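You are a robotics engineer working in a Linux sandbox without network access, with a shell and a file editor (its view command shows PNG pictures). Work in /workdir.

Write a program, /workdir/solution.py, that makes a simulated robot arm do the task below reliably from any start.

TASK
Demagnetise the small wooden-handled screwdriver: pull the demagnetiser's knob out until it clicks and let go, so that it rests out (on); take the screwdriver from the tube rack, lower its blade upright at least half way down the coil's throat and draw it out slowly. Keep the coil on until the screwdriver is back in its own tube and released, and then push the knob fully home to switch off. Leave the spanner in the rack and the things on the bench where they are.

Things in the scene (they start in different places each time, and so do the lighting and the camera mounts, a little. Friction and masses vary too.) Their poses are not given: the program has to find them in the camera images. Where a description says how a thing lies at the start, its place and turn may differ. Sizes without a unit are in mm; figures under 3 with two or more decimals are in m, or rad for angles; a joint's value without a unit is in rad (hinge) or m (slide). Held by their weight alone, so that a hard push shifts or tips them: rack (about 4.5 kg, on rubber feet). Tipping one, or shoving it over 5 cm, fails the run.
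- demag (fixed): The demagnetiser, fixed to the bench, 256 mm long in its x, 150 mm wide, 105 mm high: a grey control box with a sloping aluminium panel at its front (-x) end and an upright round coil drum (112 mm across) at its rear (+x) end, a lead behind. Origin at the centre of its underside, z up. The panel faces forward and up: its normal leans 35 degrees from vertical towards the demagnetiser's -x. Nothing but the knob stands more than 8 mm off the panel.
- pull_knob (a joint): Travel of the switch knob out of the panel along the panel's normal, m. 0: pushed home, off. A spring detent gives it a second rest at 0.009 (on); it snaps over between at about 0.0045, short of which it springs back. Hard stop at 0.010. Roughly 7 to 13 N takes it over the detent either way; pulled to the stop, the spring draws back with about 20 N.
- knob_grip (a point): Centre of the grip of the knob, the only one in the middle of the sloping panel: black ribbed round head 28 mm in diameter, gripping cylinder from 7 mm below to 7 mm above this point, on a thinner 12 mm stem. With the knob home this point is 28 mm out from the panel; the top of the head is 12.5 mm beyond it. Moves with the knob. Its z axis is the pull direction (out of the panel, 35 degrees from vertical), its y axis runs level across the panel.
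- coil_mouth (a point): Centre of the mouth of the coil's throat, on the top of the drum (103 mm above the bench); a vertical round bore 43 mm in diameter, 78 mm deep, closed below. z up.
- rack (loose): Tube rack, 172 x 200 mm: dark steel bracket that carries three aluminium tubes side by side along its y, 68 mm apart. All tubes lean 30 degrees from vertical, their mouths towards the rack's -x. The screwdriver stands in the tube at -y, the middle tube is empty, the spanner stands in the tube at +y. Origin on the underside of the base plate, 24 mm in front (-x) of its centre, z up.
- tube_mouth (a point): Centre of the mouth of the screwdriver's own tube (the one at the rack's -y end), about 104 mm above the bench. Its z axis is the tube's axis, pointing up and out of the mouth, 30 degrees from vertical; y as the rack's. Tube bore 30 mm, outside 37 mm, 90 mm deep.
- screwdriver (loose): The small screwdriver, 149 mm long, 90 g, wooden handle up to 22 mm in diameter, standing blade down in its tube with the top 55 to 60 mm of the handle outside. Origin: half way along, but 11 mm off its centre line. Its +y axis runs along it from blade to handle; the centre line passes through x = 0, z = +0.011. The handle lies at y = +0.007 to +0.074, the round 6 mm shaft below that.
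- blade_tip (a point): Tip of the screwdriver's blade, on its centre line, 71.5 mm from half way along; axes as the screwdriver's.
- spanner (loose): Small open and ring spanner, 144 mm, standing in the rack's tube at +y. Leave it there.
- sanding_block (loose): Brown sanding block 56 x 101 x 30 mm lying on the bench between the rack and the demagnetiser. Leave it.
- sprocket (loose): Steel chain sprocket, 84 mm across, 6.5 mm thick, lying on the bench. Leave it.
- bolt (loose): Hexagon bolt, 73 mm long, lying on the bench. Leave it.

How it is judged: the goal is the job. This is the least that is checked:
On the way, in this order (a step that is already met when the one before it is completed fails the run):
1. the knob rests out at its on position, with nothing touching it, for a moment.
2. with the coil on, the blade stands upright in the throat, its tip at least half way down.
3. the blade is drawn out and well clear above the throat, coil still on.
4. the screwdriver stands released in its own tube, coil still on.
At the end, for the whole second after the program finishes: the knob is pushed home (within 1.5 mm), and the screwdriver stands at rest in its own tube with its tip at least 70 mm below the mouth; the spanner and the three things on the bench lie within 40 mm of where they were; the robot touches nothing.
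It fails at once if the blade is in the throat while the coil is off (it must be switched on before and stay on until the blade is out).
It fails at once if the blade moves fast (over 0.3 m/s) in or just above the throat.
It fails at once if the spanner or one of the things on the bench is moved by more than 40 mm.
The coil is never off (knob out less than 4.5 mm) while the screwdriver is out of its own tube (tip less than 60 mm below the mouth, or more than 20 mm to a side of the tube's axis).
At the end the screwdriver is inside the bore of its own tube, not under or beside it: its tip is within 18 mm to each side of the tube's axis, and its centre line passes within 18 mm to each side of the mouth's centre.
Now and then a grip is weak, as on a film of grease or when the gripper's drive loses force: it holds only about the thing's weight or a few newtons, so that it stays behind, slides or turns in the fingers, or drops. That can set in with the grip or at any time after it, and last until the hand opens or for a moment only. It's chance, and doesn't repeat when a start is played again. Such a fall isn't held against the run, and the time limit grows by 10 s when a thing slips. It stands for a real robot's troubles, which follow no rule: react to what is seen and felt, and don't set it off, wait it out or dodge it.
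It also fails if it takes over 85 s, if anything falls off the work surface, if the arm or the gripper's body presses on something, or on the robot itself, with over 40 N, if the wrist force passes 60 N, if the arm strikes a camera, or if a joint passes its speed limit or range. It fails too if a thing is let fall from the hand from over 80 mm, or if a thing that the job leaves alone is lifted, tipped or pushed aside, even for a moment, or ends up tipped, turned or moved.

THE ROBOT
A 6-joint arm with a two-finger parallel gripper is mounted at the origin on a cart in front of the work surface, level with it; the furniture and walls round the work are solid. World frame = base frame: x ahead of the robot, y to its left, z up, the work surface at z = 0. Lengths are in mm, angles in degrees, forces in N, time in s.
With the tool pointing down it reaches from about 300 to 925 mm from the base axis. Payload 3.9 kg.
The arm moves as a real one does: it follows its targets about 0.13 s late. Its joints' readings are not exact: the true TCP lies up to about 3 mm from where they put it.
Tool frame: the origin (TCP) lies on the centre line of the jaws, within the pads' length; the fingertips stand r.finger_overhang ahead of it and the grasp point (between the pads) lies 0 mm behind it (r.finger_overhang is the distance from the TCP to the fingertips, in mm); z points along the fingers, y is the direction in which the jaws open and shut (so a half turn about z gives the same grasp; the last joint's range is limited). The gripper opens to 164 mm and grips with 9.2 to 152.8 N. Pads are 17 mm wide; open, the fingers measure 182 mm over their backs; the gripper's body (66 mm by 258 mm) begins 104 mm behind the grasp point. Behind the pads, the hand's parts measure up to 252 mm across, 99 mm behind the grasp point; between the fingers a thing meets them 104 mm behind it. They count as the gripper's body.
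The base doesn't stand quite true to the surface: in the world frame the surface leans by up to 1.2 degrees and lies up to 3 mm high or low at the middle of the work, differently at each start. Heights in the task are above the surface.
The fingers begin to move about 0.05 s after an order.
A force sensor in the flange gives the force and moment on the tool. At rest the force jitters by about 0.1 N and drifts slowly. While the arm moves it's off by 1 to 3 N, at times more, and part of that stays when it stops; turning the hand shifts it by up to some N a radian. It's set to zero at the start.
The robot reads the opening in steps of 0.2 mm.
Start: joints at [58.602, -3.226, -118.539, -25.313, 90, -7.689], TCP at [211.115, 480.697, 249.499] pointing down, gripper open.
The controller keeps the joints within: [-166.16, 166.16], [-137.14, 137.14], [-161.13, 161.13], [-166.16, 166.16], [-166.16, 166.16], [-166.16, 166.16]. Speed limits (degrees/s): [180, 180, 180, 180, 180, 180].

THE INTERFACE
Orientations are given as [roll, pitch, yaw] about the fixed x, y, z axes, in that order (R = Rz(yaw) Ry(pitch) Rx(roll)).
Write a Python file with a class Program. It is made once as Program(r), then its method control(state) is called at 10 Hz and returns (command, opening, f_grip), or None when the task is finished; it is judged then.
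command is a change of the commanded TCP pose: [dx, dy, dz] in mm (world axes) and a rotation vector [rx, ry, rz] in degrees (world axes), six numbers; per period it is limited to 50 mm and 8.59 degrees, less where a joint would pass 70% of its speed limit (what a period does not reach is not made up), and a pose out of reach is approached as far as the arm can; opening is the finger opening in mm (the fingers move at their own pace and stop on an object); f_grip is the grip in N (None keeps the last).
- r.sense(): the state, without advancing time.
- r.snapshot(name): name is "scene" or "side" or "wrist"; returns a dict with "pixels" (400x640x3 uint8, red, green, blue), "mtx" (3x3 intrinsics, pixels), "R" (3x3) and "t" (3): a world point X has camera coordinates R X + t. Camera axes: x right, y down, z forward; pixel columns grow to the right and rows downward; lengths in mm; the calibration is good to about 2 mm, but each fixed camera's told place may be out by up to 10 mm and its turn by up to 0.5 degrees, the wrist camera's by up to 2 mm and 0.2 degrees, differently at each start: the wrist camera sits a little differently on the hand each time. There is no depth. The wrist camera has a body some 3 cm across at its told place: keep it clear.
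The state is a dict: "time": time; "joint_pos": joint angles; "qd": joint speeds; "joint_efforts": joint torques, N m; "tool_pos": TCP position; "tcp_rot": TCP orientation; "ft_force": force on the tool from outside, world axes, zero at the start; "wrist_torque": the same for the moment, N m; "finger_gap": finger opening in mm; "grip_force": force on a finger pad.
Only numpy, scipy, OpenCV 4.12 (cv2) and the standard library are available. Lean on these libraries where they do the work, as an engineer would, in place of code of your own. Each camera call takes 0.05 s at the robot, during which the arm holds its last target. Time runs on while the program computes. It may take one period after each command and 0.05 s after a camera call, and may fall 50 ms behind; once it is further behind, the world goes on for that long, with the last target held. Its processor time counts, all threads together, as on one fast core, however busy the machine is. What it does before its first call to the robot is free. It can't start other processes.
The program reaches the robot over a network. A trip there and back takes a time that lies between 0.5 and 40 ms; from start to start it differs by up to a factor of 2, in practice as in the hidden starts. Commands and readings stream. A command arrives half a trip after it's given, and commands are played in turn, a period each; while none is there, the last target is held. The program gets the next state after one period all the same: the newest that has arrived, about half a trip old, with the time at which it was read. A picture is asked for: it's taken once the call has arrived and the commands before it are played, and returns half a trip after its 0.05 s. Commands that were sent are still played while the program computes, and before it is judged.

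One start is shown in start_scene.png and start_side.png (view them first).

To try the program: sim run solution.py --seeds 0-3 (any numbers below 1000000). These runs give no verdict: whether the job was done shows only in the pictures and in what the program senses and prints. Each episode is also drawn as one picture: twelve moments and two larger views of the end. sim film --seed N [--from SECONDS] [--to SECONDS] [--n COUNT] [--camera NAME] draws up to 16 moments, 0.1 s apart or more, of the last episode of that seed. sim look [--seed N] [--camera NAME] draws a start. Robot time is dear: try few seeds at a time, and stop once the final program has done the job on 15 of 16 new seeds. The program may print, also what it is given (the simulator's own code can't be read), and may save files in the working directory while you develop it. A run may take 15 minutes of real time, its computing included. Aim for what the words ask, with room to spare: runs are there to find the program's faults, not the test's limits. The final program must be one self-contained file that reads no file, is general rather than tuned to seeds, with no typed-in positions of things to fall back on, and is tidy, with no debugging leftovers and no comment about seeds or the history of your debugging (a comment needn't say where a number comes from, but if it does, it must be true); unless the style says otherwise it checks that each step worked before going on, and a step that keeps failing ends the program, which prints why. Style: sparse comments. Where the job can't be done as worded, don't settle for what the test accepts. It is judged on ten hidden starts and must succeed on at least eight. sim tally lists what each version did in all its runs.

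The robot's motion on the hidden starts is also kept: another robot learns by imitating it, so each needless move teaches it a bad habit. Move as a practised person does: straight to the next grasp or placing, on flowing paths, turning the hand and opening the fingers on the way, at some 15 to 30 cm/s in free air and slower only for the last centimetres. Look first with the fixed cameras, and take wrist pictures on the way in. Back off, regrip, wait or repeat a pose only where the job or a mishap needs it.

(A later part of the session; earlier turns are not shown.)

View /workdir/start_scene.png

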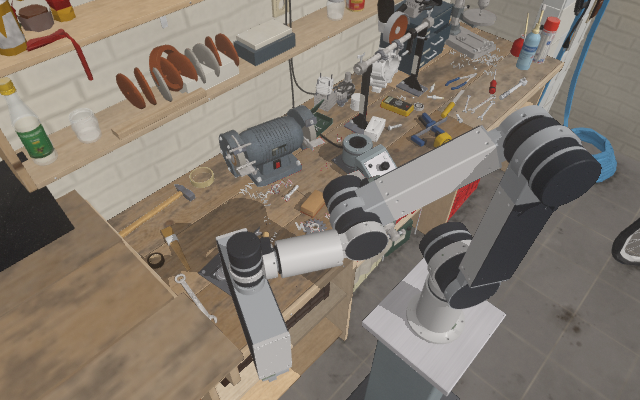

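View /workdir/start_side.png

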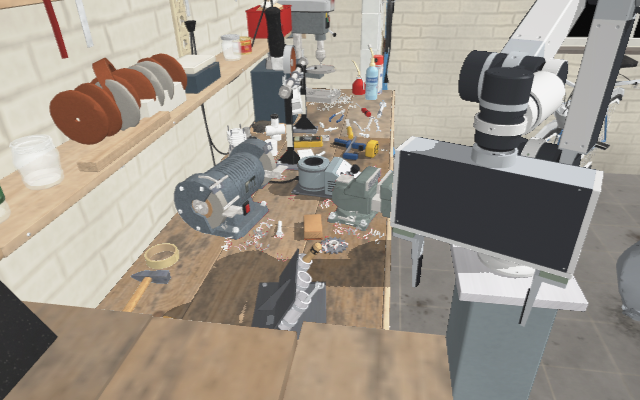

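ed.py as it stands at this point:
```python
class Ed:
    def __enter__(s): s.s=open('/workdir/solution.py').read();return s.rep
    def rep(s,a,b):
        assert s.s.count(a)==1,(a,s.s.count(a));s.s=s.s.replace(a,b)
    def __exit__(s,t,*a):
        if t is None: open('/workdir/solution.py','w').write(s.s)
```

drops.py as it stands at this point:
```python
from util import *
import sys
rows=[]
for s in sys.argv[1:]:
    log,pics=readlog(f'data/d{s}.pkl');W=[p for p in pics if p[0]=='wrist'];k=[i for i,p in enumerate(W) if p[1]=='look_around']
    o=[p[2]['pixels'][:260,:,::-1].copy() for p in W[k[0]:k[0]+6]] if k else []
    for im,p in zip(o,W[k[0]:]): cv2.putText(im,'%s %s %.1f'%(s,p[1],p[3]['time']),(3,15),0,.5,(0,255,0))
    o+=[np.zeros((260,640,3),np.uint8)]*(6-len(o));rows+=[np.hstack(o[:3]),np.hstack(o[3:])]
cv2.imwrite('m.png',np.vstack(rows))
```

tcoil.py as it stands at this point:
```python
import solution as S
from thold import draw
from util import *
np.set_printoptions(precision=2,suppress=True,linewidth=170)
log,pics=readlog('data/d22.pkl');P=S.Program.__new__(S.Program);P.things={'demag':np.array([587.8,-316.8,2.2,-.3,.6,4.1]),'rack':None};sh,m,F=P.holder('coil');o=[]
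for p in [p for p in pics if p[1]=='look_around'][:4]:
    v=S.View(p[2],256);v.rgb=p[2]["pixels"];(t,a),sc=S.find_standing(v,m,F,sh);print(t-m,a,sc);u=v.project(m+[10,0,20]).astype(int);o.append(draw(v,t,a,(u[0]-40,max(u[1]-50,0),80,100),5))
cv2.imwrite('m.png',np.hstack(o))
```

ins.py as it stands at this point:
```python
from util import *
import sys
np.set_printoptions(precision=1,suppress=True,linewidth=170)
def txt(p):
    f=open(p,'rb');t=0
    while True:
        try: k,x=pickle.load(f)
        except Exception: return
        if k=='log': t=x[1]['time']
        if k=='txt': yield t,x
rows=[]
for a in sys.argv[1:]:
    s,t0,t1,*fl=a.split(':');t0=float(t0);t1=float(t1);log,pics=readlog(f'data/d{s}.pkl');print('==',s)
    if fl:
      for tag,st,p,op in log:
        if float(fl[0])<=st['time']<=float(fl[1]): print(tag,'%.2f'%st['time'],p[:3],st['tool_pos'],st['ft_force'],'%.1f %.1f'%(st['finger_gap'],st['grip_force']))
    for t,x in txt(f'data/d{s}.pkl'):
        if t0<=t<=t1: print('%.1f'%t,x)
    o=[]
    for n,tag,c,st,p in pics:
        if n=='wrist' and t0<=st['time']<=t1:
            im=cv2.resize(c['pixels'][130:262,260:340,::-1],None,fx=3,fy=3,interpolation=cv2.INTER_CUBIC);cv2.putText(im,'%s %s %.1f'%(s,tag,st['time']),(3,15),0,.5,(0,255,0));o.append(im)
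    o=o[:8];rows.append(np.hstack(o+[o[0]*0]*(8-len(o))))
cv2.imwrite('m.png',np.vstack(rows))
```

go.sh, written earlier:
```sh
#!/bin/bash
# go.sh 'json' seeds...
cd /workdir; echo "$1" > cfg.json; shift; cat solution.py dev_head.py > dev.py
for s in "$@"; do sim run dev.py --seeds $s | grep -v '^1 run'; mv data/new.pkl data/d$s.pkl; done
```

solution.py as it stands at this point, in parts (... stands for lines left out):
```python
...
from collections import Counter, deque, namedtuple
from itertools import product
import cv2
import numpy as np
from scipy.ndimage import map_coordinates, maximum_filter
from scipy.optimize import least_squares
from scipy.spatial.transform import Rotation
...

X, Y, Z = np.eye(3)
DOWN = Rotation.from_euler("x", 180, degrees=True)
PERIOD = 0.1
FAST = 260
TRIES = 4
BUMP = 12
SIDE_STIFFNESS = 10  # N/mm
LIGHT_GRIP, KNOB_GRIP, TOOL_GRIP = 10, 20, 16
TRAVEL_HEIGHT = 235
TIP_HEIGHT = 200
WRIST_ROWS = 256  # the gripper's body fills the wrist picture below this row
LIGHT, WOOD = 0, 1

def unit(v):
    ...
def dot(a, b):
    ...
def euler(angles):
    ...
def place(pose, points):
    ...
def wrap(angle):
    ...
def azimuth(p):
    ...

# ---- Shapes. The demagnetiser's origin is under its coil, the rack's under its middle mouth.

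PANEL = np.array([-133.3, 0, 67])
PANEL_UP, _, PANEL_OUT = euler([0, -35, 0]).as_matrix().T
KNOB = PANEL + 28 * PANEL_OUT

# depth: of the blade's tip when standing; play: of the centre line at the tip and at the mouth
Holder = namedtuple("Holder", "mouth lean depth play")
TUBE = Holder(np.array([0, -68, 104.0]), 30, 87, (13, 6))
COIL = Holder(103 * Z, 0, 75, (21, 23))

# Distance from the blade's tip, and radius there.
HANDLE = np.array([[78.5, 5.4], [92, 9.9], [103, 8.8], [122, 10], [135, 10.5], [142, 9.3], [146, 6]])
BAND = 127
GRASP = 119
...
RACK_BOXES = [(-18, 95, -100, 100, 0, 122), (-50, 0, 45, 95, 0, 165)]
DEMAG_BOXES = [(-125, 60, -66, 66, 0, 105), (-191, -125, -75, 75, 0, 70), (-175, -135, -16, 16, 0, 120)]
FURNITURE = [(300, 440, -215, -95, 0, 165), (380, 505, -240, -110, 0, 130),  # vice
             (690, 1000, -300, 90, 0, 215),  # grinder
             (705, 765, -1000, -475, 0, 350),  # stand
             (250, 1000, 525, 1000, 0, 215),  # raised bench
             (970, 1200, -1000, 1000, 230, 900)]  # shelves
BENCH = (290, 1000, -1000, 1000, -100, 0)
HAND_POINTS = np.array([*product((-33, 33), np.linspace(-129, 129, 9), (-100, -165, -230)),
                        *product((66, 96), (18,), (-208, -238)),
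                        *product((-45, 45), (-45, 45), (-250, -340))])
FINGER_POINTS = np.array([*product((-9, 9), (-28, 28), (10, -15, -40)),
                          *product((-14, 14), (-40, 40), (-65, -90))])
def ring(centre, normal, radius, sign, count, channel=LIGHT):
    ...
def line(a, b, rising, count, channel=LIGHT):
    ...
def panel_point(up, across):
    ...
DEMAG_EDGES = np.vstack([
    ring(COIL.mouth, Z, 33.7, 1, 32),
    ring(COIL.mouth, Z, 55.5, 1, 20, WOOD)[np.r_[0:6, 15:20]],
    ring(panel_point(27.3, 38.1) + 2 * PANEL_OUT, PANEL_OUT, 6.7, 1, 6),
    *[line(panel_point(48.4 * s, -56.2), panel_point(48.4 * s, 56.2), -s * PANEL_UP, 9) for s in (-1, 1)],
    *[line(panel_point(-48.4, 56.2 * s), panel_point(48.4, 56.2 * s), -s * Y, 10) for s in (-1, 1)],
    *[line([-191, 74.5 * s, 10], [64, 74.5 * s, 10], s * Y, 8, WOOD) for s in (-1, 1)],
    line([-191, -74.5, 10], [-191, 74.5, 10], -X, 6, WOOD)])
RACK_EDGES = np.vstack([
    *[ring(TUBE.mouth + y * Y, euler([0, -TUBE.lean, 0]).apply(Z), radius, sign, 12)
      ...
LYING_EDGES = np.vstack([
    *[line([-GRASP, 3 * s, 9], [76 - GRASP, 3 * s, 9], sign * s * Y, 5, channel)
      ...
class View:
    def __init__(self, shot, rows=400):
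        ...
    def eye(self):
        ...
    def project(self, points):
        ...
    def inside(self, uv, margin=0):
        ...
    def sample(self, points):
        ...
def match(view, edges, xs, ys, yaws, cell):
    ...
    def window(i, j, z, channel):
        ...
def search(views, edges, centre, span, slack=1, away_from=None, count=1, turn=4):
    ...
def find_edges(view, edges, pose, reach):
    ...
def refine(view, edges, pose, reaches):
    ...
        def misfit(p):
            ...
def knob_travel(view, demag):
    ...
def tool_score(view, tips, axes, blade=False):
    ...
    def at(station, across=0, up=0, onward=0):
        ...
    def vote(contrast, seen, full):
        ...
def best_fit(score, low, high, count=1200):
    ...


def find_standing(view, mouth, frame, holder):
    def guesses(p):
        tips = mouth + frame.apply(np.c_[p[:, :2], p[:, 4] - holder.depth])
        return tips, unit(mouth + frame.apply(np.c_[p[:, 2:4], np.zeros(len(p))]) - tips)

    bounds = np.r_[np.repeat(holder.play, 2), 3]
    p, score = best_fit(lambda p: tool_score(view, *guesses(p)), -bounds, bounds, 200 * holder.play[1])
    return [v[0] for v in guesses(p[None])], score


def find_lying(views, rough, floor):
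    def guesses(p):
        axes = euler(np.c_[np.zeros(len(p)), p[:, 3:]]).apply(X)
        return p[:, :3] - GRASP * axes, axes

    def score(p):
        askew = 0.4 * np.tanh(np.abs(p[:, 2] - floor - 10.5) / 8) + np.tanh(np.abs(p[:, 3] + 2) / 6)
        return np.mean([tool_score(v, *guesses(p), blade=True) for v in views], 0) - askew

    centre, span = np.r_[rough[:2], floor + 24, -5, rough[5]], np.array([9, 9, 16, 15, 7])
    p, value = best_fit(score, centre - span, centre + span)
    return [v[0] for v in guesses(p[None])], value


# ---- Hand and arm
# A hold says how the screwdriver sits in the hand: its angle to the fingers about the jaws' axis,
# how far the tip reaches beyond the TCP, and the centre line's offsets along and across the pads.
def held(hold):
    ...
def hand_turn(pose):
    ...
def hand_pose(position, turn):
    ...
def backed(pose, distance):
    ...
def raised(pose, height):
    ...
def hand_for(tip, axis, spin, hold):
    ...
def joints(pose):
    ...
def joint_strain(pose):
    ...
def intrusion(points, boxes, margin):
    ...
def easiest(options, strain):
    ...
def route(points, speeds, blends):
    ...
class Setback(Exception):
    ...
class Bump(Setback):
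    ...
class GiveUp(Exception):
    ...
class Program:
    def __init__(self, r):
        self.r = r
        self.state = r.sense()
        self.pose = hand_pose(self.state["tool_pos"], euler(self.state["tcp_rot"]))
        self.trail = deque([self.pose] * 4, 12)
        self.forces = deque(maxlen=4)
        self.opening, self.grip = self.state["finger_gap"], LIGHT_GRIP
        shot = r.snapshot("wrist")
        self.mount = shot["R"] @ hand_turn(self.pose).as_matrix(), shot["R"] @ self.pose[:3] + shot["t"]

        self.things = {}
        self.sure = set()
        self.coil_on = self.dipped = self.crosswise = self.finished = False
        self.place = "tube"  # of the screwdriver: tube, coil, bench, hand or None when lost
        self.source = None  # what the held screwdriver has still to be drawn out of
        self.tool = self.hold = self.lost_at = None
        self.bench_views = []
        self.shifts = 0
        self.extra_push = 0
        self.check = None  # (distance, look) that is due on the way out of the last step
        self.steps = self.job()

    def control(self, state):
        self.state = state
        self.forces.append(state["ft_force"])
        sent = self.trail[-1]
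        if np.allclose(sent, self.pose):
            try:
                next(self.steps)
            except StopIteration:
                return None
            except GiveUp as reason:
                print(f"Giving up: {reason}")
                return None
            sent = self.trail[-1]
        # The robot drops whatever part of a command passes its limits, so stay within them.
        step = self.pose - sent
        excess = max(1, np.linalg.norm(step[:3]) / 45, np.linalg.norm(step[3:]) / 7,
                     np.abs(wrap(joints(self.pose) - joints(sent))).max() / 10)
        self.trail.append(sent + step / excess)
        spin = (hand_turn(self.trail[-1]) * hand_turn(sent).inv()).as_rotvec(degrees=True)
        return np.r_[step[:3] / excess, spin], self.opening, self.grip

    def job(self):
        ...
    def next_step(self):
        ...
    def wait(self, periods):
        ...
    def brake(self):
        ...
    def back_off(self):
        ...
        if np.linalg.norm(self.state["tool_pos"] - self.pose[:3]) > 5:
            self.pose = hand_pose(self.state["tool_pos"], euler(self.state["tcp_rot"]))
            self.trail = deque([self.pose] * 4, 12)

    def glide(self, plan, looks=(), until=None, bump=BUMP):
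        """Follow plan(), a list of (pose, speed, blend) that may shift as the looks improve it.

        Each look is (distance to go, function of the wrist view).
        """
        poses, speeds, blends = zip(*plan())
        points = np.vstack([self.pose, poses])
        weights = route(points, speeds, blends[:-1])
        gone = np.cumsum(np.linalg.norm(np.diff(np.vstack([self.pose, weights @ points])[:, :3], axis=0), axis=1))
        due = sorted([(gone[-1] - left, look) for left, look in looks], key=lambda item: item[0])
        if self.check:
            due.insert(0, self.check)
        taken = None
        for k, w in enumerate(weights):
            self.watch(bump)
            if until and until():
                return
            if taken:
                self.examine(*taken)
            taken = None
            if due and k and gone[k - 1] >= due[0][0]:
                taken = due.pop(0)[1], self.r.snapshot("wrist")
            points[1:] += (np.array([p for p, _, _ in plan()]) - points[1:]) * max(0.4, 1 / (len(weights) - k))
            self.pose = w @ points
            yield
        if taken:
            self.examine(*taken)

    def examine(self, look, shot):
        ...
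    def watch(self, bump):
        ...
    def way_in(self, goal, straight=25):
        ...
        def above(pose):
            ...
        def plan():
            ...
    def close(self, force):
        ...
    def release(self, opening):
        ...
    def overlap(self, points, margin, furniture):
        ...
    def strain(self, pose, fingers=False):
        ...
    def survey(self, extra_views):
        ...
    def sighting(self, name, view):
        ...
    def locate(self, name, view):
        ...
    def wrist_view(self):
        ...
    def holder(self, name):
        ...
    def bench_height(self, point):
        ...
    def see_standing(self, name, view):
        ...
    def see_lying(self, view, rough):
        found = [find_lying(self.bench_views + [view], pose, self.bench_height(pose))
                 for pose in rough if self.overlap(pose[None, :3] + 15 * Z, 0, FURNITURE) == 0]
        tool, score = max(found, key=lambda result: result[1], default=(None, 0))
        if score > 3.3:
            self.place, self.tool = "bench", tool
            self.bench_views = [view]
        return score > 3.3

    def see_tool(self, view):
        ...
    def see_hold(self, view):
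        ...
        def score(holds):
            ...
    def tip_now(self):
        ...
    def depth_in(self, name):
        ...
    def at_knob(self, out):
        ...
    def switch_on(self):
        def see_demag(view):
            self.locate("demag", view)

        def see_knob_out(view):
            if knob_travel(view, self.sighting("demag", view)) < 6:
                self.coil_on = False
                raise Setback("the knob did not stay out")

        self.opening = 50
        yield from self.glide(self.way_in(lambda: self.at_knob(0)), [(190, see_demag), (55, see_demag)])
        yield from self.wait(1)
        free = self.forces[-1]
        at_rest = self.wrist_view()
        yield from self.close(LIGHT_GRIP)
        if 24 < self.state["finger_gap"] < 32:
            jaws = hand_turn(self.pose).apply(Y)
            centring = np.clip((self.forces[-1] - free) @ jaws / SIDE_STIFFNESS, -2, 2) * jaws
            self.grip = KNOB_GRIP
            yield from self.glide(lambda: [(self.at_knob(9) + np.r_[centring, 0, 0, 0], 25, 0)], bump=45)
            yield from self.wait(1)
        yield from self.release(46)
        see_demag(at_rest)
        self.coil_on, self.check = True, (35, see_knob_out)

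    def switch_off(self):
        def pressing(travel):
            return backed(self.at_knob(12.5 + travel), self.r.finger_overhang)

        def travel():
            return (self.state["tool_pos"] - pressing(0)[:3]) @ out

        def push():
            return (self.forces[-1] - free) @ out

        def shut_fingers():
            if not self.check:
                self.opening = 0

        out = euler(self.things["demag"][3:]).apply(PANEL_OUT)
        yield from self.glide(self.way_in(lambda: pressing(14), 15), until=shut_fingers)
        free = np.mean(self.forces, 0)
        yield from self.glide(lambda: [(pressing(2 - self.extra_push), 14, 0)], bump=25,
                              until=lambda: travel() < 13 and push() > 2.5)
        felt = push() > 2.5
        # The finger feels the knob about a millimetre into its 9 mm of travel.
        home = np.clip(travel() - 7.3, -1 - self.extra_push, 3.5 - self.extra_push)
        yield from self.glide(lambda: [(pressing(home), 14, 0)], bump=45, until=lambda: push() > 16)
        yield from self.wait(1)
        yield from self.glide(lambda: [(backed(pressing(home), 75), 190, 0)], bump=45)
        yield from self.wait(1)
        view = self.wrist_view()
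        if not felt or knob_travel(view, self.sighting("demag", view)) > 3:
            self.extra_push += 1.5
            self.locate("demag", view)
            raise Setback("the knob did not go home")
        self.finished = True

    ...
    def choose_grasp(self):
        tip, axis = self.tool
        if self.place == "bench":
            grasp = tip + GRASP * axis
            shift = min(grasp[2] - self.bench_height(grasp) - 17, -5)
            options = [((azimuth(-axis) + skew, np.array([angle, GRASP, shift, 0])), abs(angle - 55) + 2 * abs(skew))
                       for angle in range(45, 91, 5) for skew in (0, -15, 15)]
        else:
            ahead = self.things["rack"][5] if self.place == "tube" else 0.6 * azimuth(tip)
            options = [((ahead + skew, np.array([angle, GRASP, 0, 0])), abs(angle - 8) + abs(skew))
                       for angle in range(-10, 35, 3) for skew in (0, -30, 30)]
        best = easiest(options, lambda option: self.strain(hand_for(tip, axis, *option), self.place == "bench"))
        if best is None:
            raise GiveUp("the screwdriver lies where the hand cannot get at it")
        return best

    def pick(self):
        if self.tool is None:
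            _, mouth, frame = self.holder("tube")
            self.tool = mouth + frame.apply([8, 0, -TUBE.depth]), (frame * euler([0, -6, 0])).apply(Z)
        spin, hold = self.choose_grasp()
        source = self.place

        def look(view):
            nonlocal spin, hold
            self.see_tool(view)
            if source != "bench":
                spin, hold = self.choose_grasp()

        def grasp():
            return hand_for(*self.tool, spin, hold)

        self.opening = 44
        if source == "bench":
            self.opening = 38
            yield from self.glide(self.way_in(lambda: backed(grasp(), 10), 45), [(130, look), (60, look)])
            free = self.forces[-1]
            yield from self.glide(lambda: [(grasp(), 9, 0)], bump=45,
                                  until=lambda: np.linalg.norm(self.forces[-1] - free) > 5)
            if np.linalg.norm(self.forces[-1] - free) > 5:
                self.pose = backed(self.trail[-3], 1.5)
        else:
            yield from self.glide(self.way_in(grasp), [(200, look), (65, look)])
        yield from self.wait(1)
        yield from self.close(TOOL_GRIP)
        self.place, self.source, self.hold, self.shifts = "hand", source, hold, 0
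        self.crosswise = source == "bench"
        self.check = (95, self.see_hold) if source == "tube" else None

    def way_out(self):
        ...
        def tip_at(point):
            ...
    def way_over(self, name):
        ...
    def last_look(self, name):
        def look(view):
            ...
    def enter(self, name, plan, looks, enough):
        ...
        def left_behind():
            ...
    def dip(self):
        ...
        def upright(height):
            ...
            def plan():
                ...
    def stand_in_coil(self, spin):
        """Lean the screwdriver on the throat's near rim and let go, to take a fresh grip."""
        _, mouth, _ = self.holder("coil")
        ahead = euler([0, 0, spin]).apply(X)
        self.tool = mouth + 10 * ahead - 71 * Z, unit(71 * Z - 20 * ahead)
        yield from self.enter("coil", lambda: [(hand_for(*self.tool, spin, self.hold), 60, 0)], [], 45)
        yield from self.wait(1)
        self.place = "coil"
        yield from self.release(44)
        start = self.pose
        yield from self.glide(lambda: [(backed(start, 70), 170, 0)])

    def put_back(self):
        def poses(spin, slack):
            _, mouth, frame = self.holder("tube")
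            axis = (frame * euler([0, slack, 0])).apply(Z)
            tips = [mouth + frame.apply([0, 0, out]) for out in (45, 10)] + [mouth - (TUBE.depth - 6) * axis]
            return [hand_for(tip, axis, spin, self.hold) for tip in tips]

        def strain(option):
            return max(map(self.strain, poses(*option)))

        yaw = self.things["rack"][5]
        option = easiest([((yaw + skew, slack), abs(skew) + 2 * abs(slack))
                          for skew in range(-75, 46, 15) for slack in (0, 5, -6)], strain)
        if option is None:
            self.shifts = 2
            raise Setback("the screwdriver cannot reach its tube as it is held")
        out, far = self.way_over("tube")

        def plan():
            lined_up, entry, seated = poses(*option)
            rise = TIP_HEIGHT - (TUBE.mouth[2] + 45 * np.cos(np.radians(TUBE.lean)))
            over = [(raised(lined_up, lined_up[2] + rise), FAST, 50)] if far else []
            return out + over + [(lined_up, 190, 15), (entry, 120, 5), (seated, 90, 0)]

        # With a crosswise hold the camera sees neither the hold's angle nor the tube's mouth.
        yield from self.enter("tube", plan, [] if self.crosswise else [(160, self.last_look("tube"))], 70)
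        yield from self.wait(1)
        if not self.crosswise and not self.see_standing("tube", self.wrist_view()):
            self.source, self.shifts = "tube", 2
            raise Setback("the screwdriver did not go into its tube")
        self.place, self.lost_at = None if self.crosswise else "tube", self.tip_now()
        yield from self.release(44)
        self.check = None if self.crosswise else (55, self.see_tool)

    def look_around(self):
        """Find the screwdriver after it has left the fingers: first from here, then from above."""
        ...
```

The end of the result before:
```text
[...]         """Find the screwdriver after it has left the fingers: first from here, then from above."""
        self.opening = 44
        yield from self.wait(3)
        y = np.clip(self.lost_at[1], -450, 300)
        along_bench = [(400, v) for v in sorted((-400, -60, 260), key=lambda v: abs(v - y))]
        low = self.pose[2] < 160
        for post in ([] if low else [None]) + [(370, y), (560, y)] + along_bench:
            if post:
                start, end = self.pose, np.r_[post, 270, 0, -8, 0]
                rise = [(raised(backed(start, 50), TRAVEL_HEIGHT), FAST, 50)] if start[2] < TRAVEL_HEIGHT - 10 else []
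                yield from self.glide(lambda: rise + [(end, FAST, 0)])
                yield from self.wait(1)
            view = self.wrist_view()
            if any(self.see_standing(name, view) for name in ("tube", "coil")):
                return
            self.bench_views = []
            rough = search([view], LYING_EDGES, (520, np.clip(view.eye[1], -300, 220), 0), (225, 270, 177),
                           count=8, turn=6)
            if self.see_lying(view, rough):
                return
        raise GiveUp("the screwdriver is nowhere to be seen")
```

```bash
cd /workdir; python3 - <<'E'
from ed import Ed
with Ed() as rep:
    rep('''        if 24 < self.state["finger_gap"] < 32:
            jaws = hand_turn(self.pose).apply(Y)
            centring = np.clip((self.forces[-1] - free) @ jaws / SIDE_STIFFNESS, -2, 2) * jaws
            self.grip = KNOB_GRIP
            yield from self.glide(lambda: [(self.at_knob(9) + np.r_[centring, 0, 0, 0], 25, 0)], bump=45)
''','''        if 24 < self.state["finger_gap"] < 34:
            # Give way to the side load, and start to pull, before gripping hard.
            jaws = hand_turn(self.pose).apply(Y)
            centring = np.r_[np.clip((self.forces[-1] - free) @ jaws / SIDE_STIFFNESS, -3, 3) * jaws, 0, 0, 0]
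            self.pose = self.at_knob(0.7) + centring
            yield from self.wait(2)
            self.grip = KNOB_GRIP
            yield from self.glide(lambda: [(self.at_knob(9) + centring, 25, 0)], bump=45)
''')
    rep("SIDE_STIFFNESS = 10","SIDE_STIFFNESS = 8")
    rep("for angle in range(-10, 35, 3)","for angle in range(-31, 35, 3)")
    rep('''        home = np.clip(travel() - 7.3, -1 - self.extra_push, 3.5 - self.extra_push)
        yield from self.glide(lambda: [(pressing(home), 14, 0)], bump=45, until=lambda: push() > 16)
''','''        home = np.clip(travel() - 7.3, -1 - self.extra_push, 3.5 - self.extra_push)
        if travel() > 3:
            yield from self.glide(lambda: [(pressing(home), 14, 0)], bump=45, until=lambda: push() > 16)
''')
    rep('''        self.shifts = 0
        self.extra_push = 0
''','''        self.shifts = 0  # times the screwdriver has moved in this grip; two call for a fresh one
        self.picks = self.extra_push = 0
''')
    rep('''    def pick(self):
''','''    def pick(self):
        self.picks += 1
        if self.picks > 2 * TRIES:
            raise GiveUp("the screwdriver keeps having to be picked up again")
''')
    rep('''            sent = self.trail[-1]
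        # The''','''            sent = self.trail[-1]  # back_off may have reset it
        # The''')
    rep('''        self.place, self.lost_at = None if self.crosswise else "tube", self.tip_now()
        yield from self.release(44)
        self.check = None if self.crosswise else (55, self.see_tool)
''','''        yield from self.release(44)
        if self.crosswise:
            self.place, self.lost_at = None, self.tip_now()
        else:
            self.check = 55, self.see_tool
''')
    rep('''(distance to go, function of the wrist view).
''','''(distance to go, function of the wrist view). until() is called
        every period and ends the move by returning True.
''')
E
f(){ ./go.sh "$@" | grep -v 'drawn, pic\|printed:\|find_lying' | sed 's/(forces smoothed.*limit)//'; }
f '{"v":1,"force":["dip",3.0,0.25,26]}' 22; f '{}' 15 33; awk 'length>120' solution.py; wc -l solution.py
```

```text
seed 22: ran (55.23 s, 3.17 s of it while the program computed)
  peaks : {'wrist_N': 9.29, 'joint_speed': 0.41}
    0.1 switch_on tube None
    6.6 pick tube None
    10.5 dip hand tube
        hold dip [  3.4 116.8  -0.7  -0. ] moved 10.5
    FORCED ['dip', 3.0, 0.25, 26] 13.6083
        hold dip [-18.9 114.4  -3.4   2. ] moved 47.5
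    13.9 s: the screwdriver moved in the fingers
    14.2 dip hand None
    14.2 s: the screwdriver slipped out of the fingers
    14.5 look_around None None
    19.9 pick bench None
    23.0 s: the screwdriver is not to be seen at the bench
    23.3 look_around None None
    30.1 pick bench None
    33.1 s: the screwdriver is not to be seen at the bench
    33.4 look_around None None
    40.3 pick bench None
    43.4 s: the screwdriver is not to be seen at the bench
    43.7 look_around None None
    50.5 pick bench None
    53.6 s: the screwdriver is not to be seen at the bench
    Giving up: the screwdriver is not to be seen at the bench, 4 times
seed 15: ran (31.83 s, 0.21 s of it while the program computed)
  peaks : {'wrist_N': 28.01, 'joint_speed': 0.29}
        hold dip [  4.4 116.3  -0.9  -2.5] moved 9.1
    Done: the screwdriver is demagnetised and in its tube, and the coil is off.
seed 33: ran (30.32 s, 0.25 s of it while the program computed)
  peaks : {'wrist_N': 8.91, 'joint_speed': 0.41}
    Done: the screwdriver is demagnetised and in its tube, and the coil is off.
979 solution.py
```

```bash
cd /workdir; python3 drops.py 22; python3 - <<'E'
import pickle
f=open('/workdir/data/d22.pkl','rb');t=0
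while True:
    try: k,x=pickle.load(f)
    except Exception: break
    if k=='log': t=x[1]['time']
    if k=='txt' and 14<t<20 and (x[0]=='find_standing' or x[1][1]>3): print('%.1f'%t,x)
E
```

View /workdir/m.png

```text
14.7 ('find_standing', ([array([589.77092642, 115.65626899,  29.10959442]), array([-0.58028778, -0.0955876 ,  0.80878248])], np.float32(0.0)))
14.7 ('find_standing', ([array([ 584.4679033 , -328.87686607,   33.57020567]), array([ 0.35762654, -0.11198367,  0.92712616])], np.float32(1.936546)))
16.5 ('find_standing', ([array([578.38993236, 120.92763818,  20.83422079]), array([-0.32493333, -0.13498975,  0.93605347])], np.float32(0.043574415)))
16.5 ('find_standing', ([array([ 580.29412864, -334.13758102,   28.34693811]), array([0.09081964, 0.15004027, 0.98449973])], np.float32(0.60762393)))
18.2 ('find_standing', ([array([578.35314098, 122.33333664,  24.55867942]), array([-0.38625603, -0.02337391,  0.92209541])], np.float32(-0.018592067)))
18.2 ('find_standing', ([array([ 590.75806535, -327.49086178,   32.56765469]), array([ 0.28344658, -0.13092627,  0.95000861])], np.float32(1.3269789)))
19.8 ('find_standing', ([array([589.77092642, 115.65626899,  29.10959442]), array([-0.58028778, -0.0955876 ,  0.80878248])], np.float32(0.0)))
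19.8 ('find_standing', ([array([ 577.84390874, -325.45775586,   31.88618612]), array([0.10985198, 0.00903074, 0.99390693])], np.float32(0.59892666)))
```

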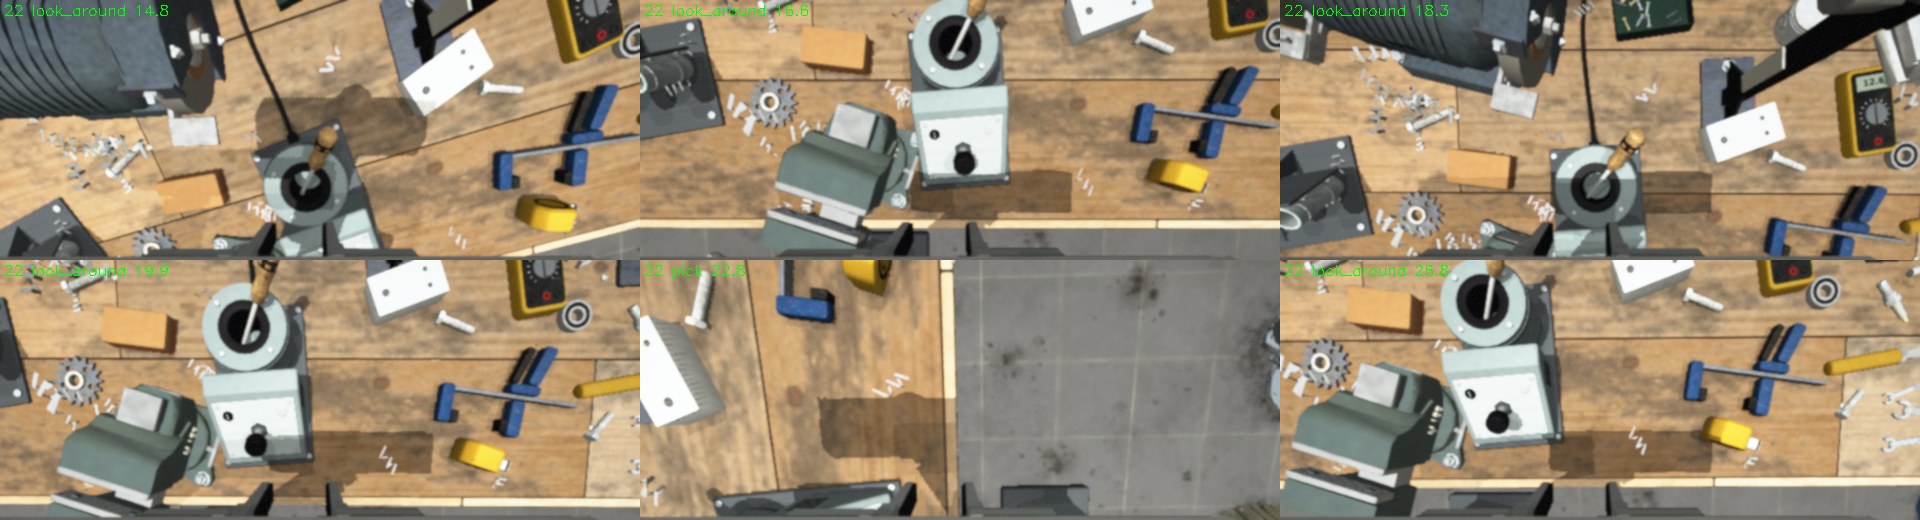

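```bash
cd /workdir; python3 - <<'E'
from ed import Ed
with Ed() as rep:
    rep('''# depth: of the blade's tip when standing; play: of the centre line at the tip and at the mouth
Holder = namedtuple("Holder", "mouth lean depth play")''','''# depth: of the blade's tip when standing; play: sideways at the tip and at the mouth, and upwards
Holder = namedtuple("Holder", "mouth lean depth play")''')
    rep("(13, 6))","(13, 6, 5))");rep("(21, 23))","(21, 23, 32))")
    rep('''    bounds = np.r_[np.repeat(holder.play, 2), 3]
    p, score = best_fit(lambda p: tool_score(view, *guesses(p)), -bounds, bounds, 200 * holder.play[1])
    return [v[0] for v in guesses(p[None])], score
''','''    def score(p):
        return tool_score(view, *guesses(p)) - 0.3 * np.tanh((p[:, 4] / 8) ** 2)

    sideways, upwards = np.repeat(holder.play[:2], 2), holder.play[2]
    p, value = best_fit(score, np.r_[-sideways, -3], np.r_[sideways, upwards], 250 * upwards)
    return [v[0] for v in guesses(p[None])], value
''')
    rep('''        if score > 3.3:
''','''        if score > 3.7:
''');rep("return score > 3.3","return score > 3.7")
E
python3 tcoil.py; f(){ ./go.sh "$@" | grep -v 'drawn, pic\|printed:\|find_lying' | sed 's/(forces smoothed.*limit)//'; }; cp m.png m2.png
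f '{"v":1,"force":["dip",3.0,0.25,26]}' 22;  f '{"v":1,"force":["put_back",1.2,0.25,26]}' 11
```

View /workdir/m2.png

```text
[-20.18  19.35 -49.42] [ 0.57 -0.47  0.67] 3.978989792768633
[  5.78 -11.65 -60.8 ] [ 0.27 -0.15  0.95] 1.54856572833889
[-22.07  16.84 -47.22] [ 0.61 -0.47  0.64] 3.7322785377748224
[-21.22  14.82 -43.08] [ 0.65 -0.43  0.62] 2.4383937835693477
seed 22: ran (40.2 s, 0.21 s of it while the program computed)
  peaks : {'wrist_N': 9.29, 'joint_speed': 0.41}
    0.1 switch_on tube None
    6.6 pick tube None
    10.5 dip hand tube
        hold dip [  7.9 117.8  -0.7  -0.6] moved 1.7
    FORCED ['dip', 3.0, 0.25, 26] 13.5917
        hold dip [  7.8 120.2   0.4   0.6] moved 2.9
    14.1 s: the screwdriver slipped out of the fingers
    14.4 look_around None None
    14.7 pick coil None
    16.6 dip hand coil
    22.0 pick coil None
    24.5 dip hand coil
    26.9 put_back hand drawn
        hold put_back [  8.6 116.9  -0.   -0.5] moved 2.5
    33.7 switch_off tube None
    Done: the screwdriver is demagnetised and in its tube, and the coil is off.
seed 11: ran (30.16 s, 0.26 s of it while the program computed)
  peaks : {'wrist_N': 14.41, 'joint_speed': 0.33}
    0.1 switch_on tube None
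    4.9 pick tube None
    9.8 dip hand tube
        hold dip [  8.1 117.6  -0.6  -0.1] moved 1.5
        hold dip [  7.8 117.4  -0.8   0.2] moved 0.9
    15.5 put_back hand drawn
    FORCED ['put_back', 1.2, 0.25, 26] 16.6917
    17.2 s: the screwdriver slipped out of the fingers
    17.5 look_around None drawn
    17.8 pick coil drawn
    20.0 dip hand coil
    22.4 put_back hand drawn
    22.7 s: the hand ran into something
    24.0 put_back hand drawn
    24.3 s: the hand ran into something
    25.6 put_back hand drawn
    25.9 s: the hand ran into something
    27.2 put_back hand drawn
    27.5 s: the hand ran into something
    Giving up: the hand ran into something, 4 times
```

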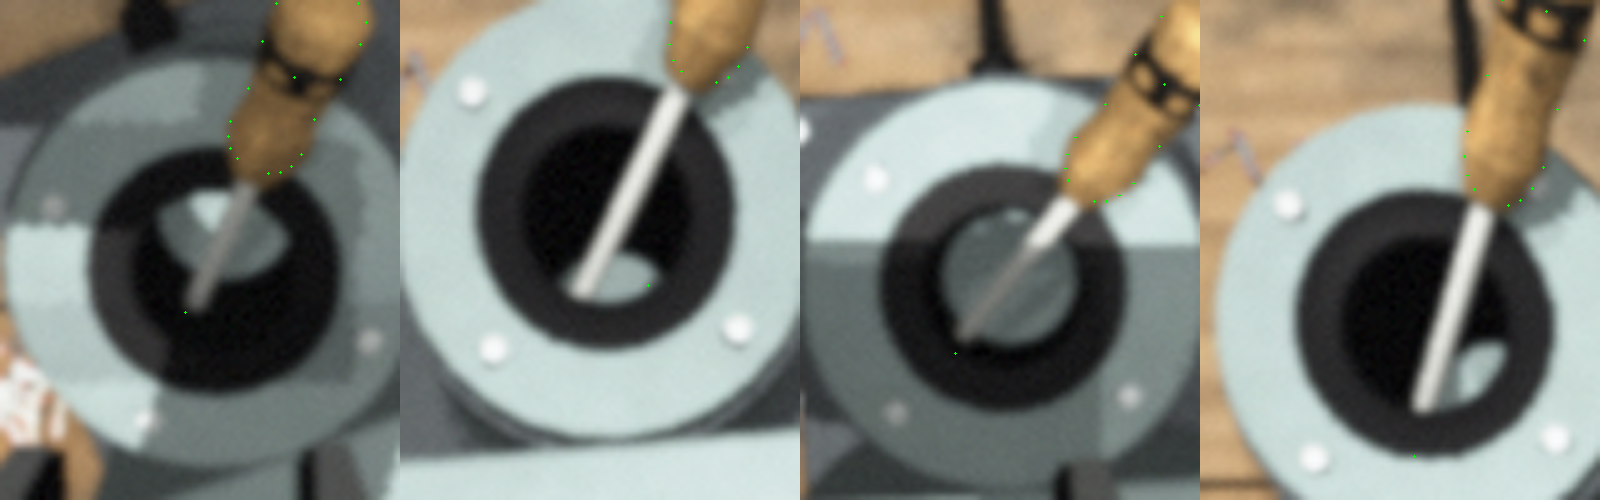

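```bash
cd /workdir; python3 ins.py 11:17:24:19.6:23.6 | cut -c1-170
```

View /workdir/m.png

```text
== 11
pick 19.63 [591.4 247.9 151.3] [591.6 248.6 154.1] [0.1 2.7 0.2] 44.1 0.0
pick 19.73 [591.4 247.9 151.3] [591.5 248.1 152.3] [0.  2.3 0.4] 44.1 0.0
pick 19.83 [591.4 247.9 151.3] [591.7 248.1 151.9] [-0.2  2.6  0.9] 43.0 0.0
pick 19.93 [591.4 247.9 151.3] [591.8 248.2 151.9] [-0.1  2.6  0.9] 31.5 0.0
dip 20.03 [590.9 247.2 151.5] [591.7 248.2 151.9] [0.2 2.2 1.1] 19.7 16.0
dip 20.13 [589.9 246.2 151.7] [591.8 248.2 151.9] [0.3 2.6 1.4] 19.7 16.0
dip 20.23 [588.8 244.8 152.1] [591.8 247.9 151.9] [1.  3.7 2.9] 19.7 16.1
dip 20.33 [587.7 243.5 152.4] [591.1 247.1 152.2] [0.7 3.6 3.7] 19.7 16.1
dip 20.43 [586.6 242.2 152.7] [590.1 245.8 152.7] [1.2 3.3 5.2] 19.7 16.2
dip 20.53 [585.4 240.9 153.1] [589.1 244.4 153.2] [1.2 3.6 7.1] 19.7 16.3
dip 20.63 [584.3 239.6 153.4] [588.2 243.1 153.8] [1.6 2.9 7.4] 19.7 16.4
dip 20.73 [583.2 238.3 153.7] [587.2 241.7 154.4] [1.2 2.9 8.4] 19.7 16.5
dip 20.83 [582.1 237.  154.1] [586.3 240.3 154.9] [1.5 2.9 9.8] 19.7 16.6
dip 20.93 [580.9 235.7 154.4] [585.3 239.  155.4] [ 1.1  2.6 10.8] 19.7 16.7
dip 21.03 [579.8 234.4 154.7] [584.3 237.6 155.9] [ 1.2  2.3 11.8] 19.7 16.8
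dip 21.13 [578.7 233.  155.1] [583.3 236.3 156.3] [ 1.5  2.3 10.7] 19.7 16.8
dip 21.23 [577.6 231.7 155.4] [582.2 235.  156.7] [ 1.2  2.4 12.2] 19.7 16.9
dip 21.33 [576.4 230.4 155.7] [581.1 233.7 157.1] [ 1.6  1.8 11.5] 19.7 16.9
dip 21.43 [575.3 229.1 156.1] [580.  232.3 157.4] [ 1.3  1.6 12.5] 19.7 17.0
dip 21.53 [574.2 227.8 156.4] [578.9 231.  157.8] [ 0.8  1.4 12.4] 19.7 17.1
dip 21.63 [573.1 226.5 156.7] [577.8 229.7 158.2] [ 0.8  1.7 12.1] 19.7 17.2
dip 21.73 [572.  225.2 157.1] [576.7 228.4 158.6] [ 0.5  0.7 12.4] 19.7 17.3
dip 21.83 [570.8 223.9 157.4] [575.5 227.  158.8] [ 0.1  0.7 12.2] 20.0 17.3
dip 21.93 [569.7 222.6 157.7] [574.4 225.6 159.1] [ 0.4  0.7 11.6] 20.0 17.3
dip 22.03 [568.8 221.5 158. ] [573.2 224.2 159.4] [ 0.2  0.3 11.7] 20.0 17.5
dip 22.13 [568.2 220.8 158.2] [572.1 222.9 159.7] [-0.1 -0.4 11.3] 20.0 17.4
dip 22.23 [568.2 220.8 158.2] [571.  221.6 159.9] [ 0.2 -0.7 10.8] 20.0 17.6
dip 22.33 [568.2 220.8 158.2] [570.3 220.7 160.1] [-0.3 -0.9 11. ] 20.0 17.6
put_back 22.43 [568.2 220.8 160.2] [570.  220.3 160.1] [ 0.5 -1.  10.8] 20.0 17.7
put_back 22.53 [568.2 220.8 163.4] [569.9 220.3 160.2] [ 0.1 -0.9  8.5] 20.0 17.5
put_back 22.63 [568.2 220.8 167.4] [569.2 220.5 160.6] [-0.1  0.2  4.3] 20.0 16.6
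put_back 22.73 [568.2 220.8 158.2] [567.5 220.7 161.4] [-1.2  1.6 -1.6] 19.7 15.9
put_back 22.83 [568.2 220.8 158.2] [567.8 220.8 164.5] [-0.   1.7  1.7] 19.7 15.9
put_back 22.93 [568.2 220.8 158.2] [569.  221.1 163.1] [-0.3  0.9  0.1] 19.7 15.9
put_back 23.03 [568.8 221.5 158. ] [569.2 221.2 160.7] [-1.1  1.3  7. ] 19.7 16.0
put_back 23.13 [569.7 222.6 157.7] [569.7 221.4 160.6] [-1.   1.1 12.4] 19.7 16.2
put_back 23.23 [570.8 223.9 157.4] [570.3 222.  160.5] [-1.2  1.4 12.5] 19.7 16.2
put_back 23.33 [572.  225.2 157.1] [571.  222.9 160.3] [-1.4  2.5 13.2] 19.7 16.1
put_back 23.43 [573.1 226.5 156.7] [572.1 224.3 160.2] [-0.7  2.5 14. ] 19.7 16.1
put_back 23.53 [574.2 227.8 156.4] [573.3 225.7 159.9] [-1.1  3.4 13.8] 19.7 16.0
17.7 ('find_standing', ([array([ 513. , -443.6,   24.3]), array([-0.4,  0.1,  0.9])], np.float64(-7.13644919775881e-11)))
17.7 ('find_standing', ([array([565.5, 204. ,  25.5]), array([0.1, 0.3, 0.9])], np.float64(3.982289575427479)))
18.0 ('find_standing', ([array([568.5, 206.1,  21.2]), array([0.1, 0.3, 1. ])], np.float64(3.9038167111534587)))
19.0 ('find_standing', ([array([572.6, 211.9,  39.4]), array([0.2, 0.3, 0.9])], np.float64(4.119890649117094)))
```

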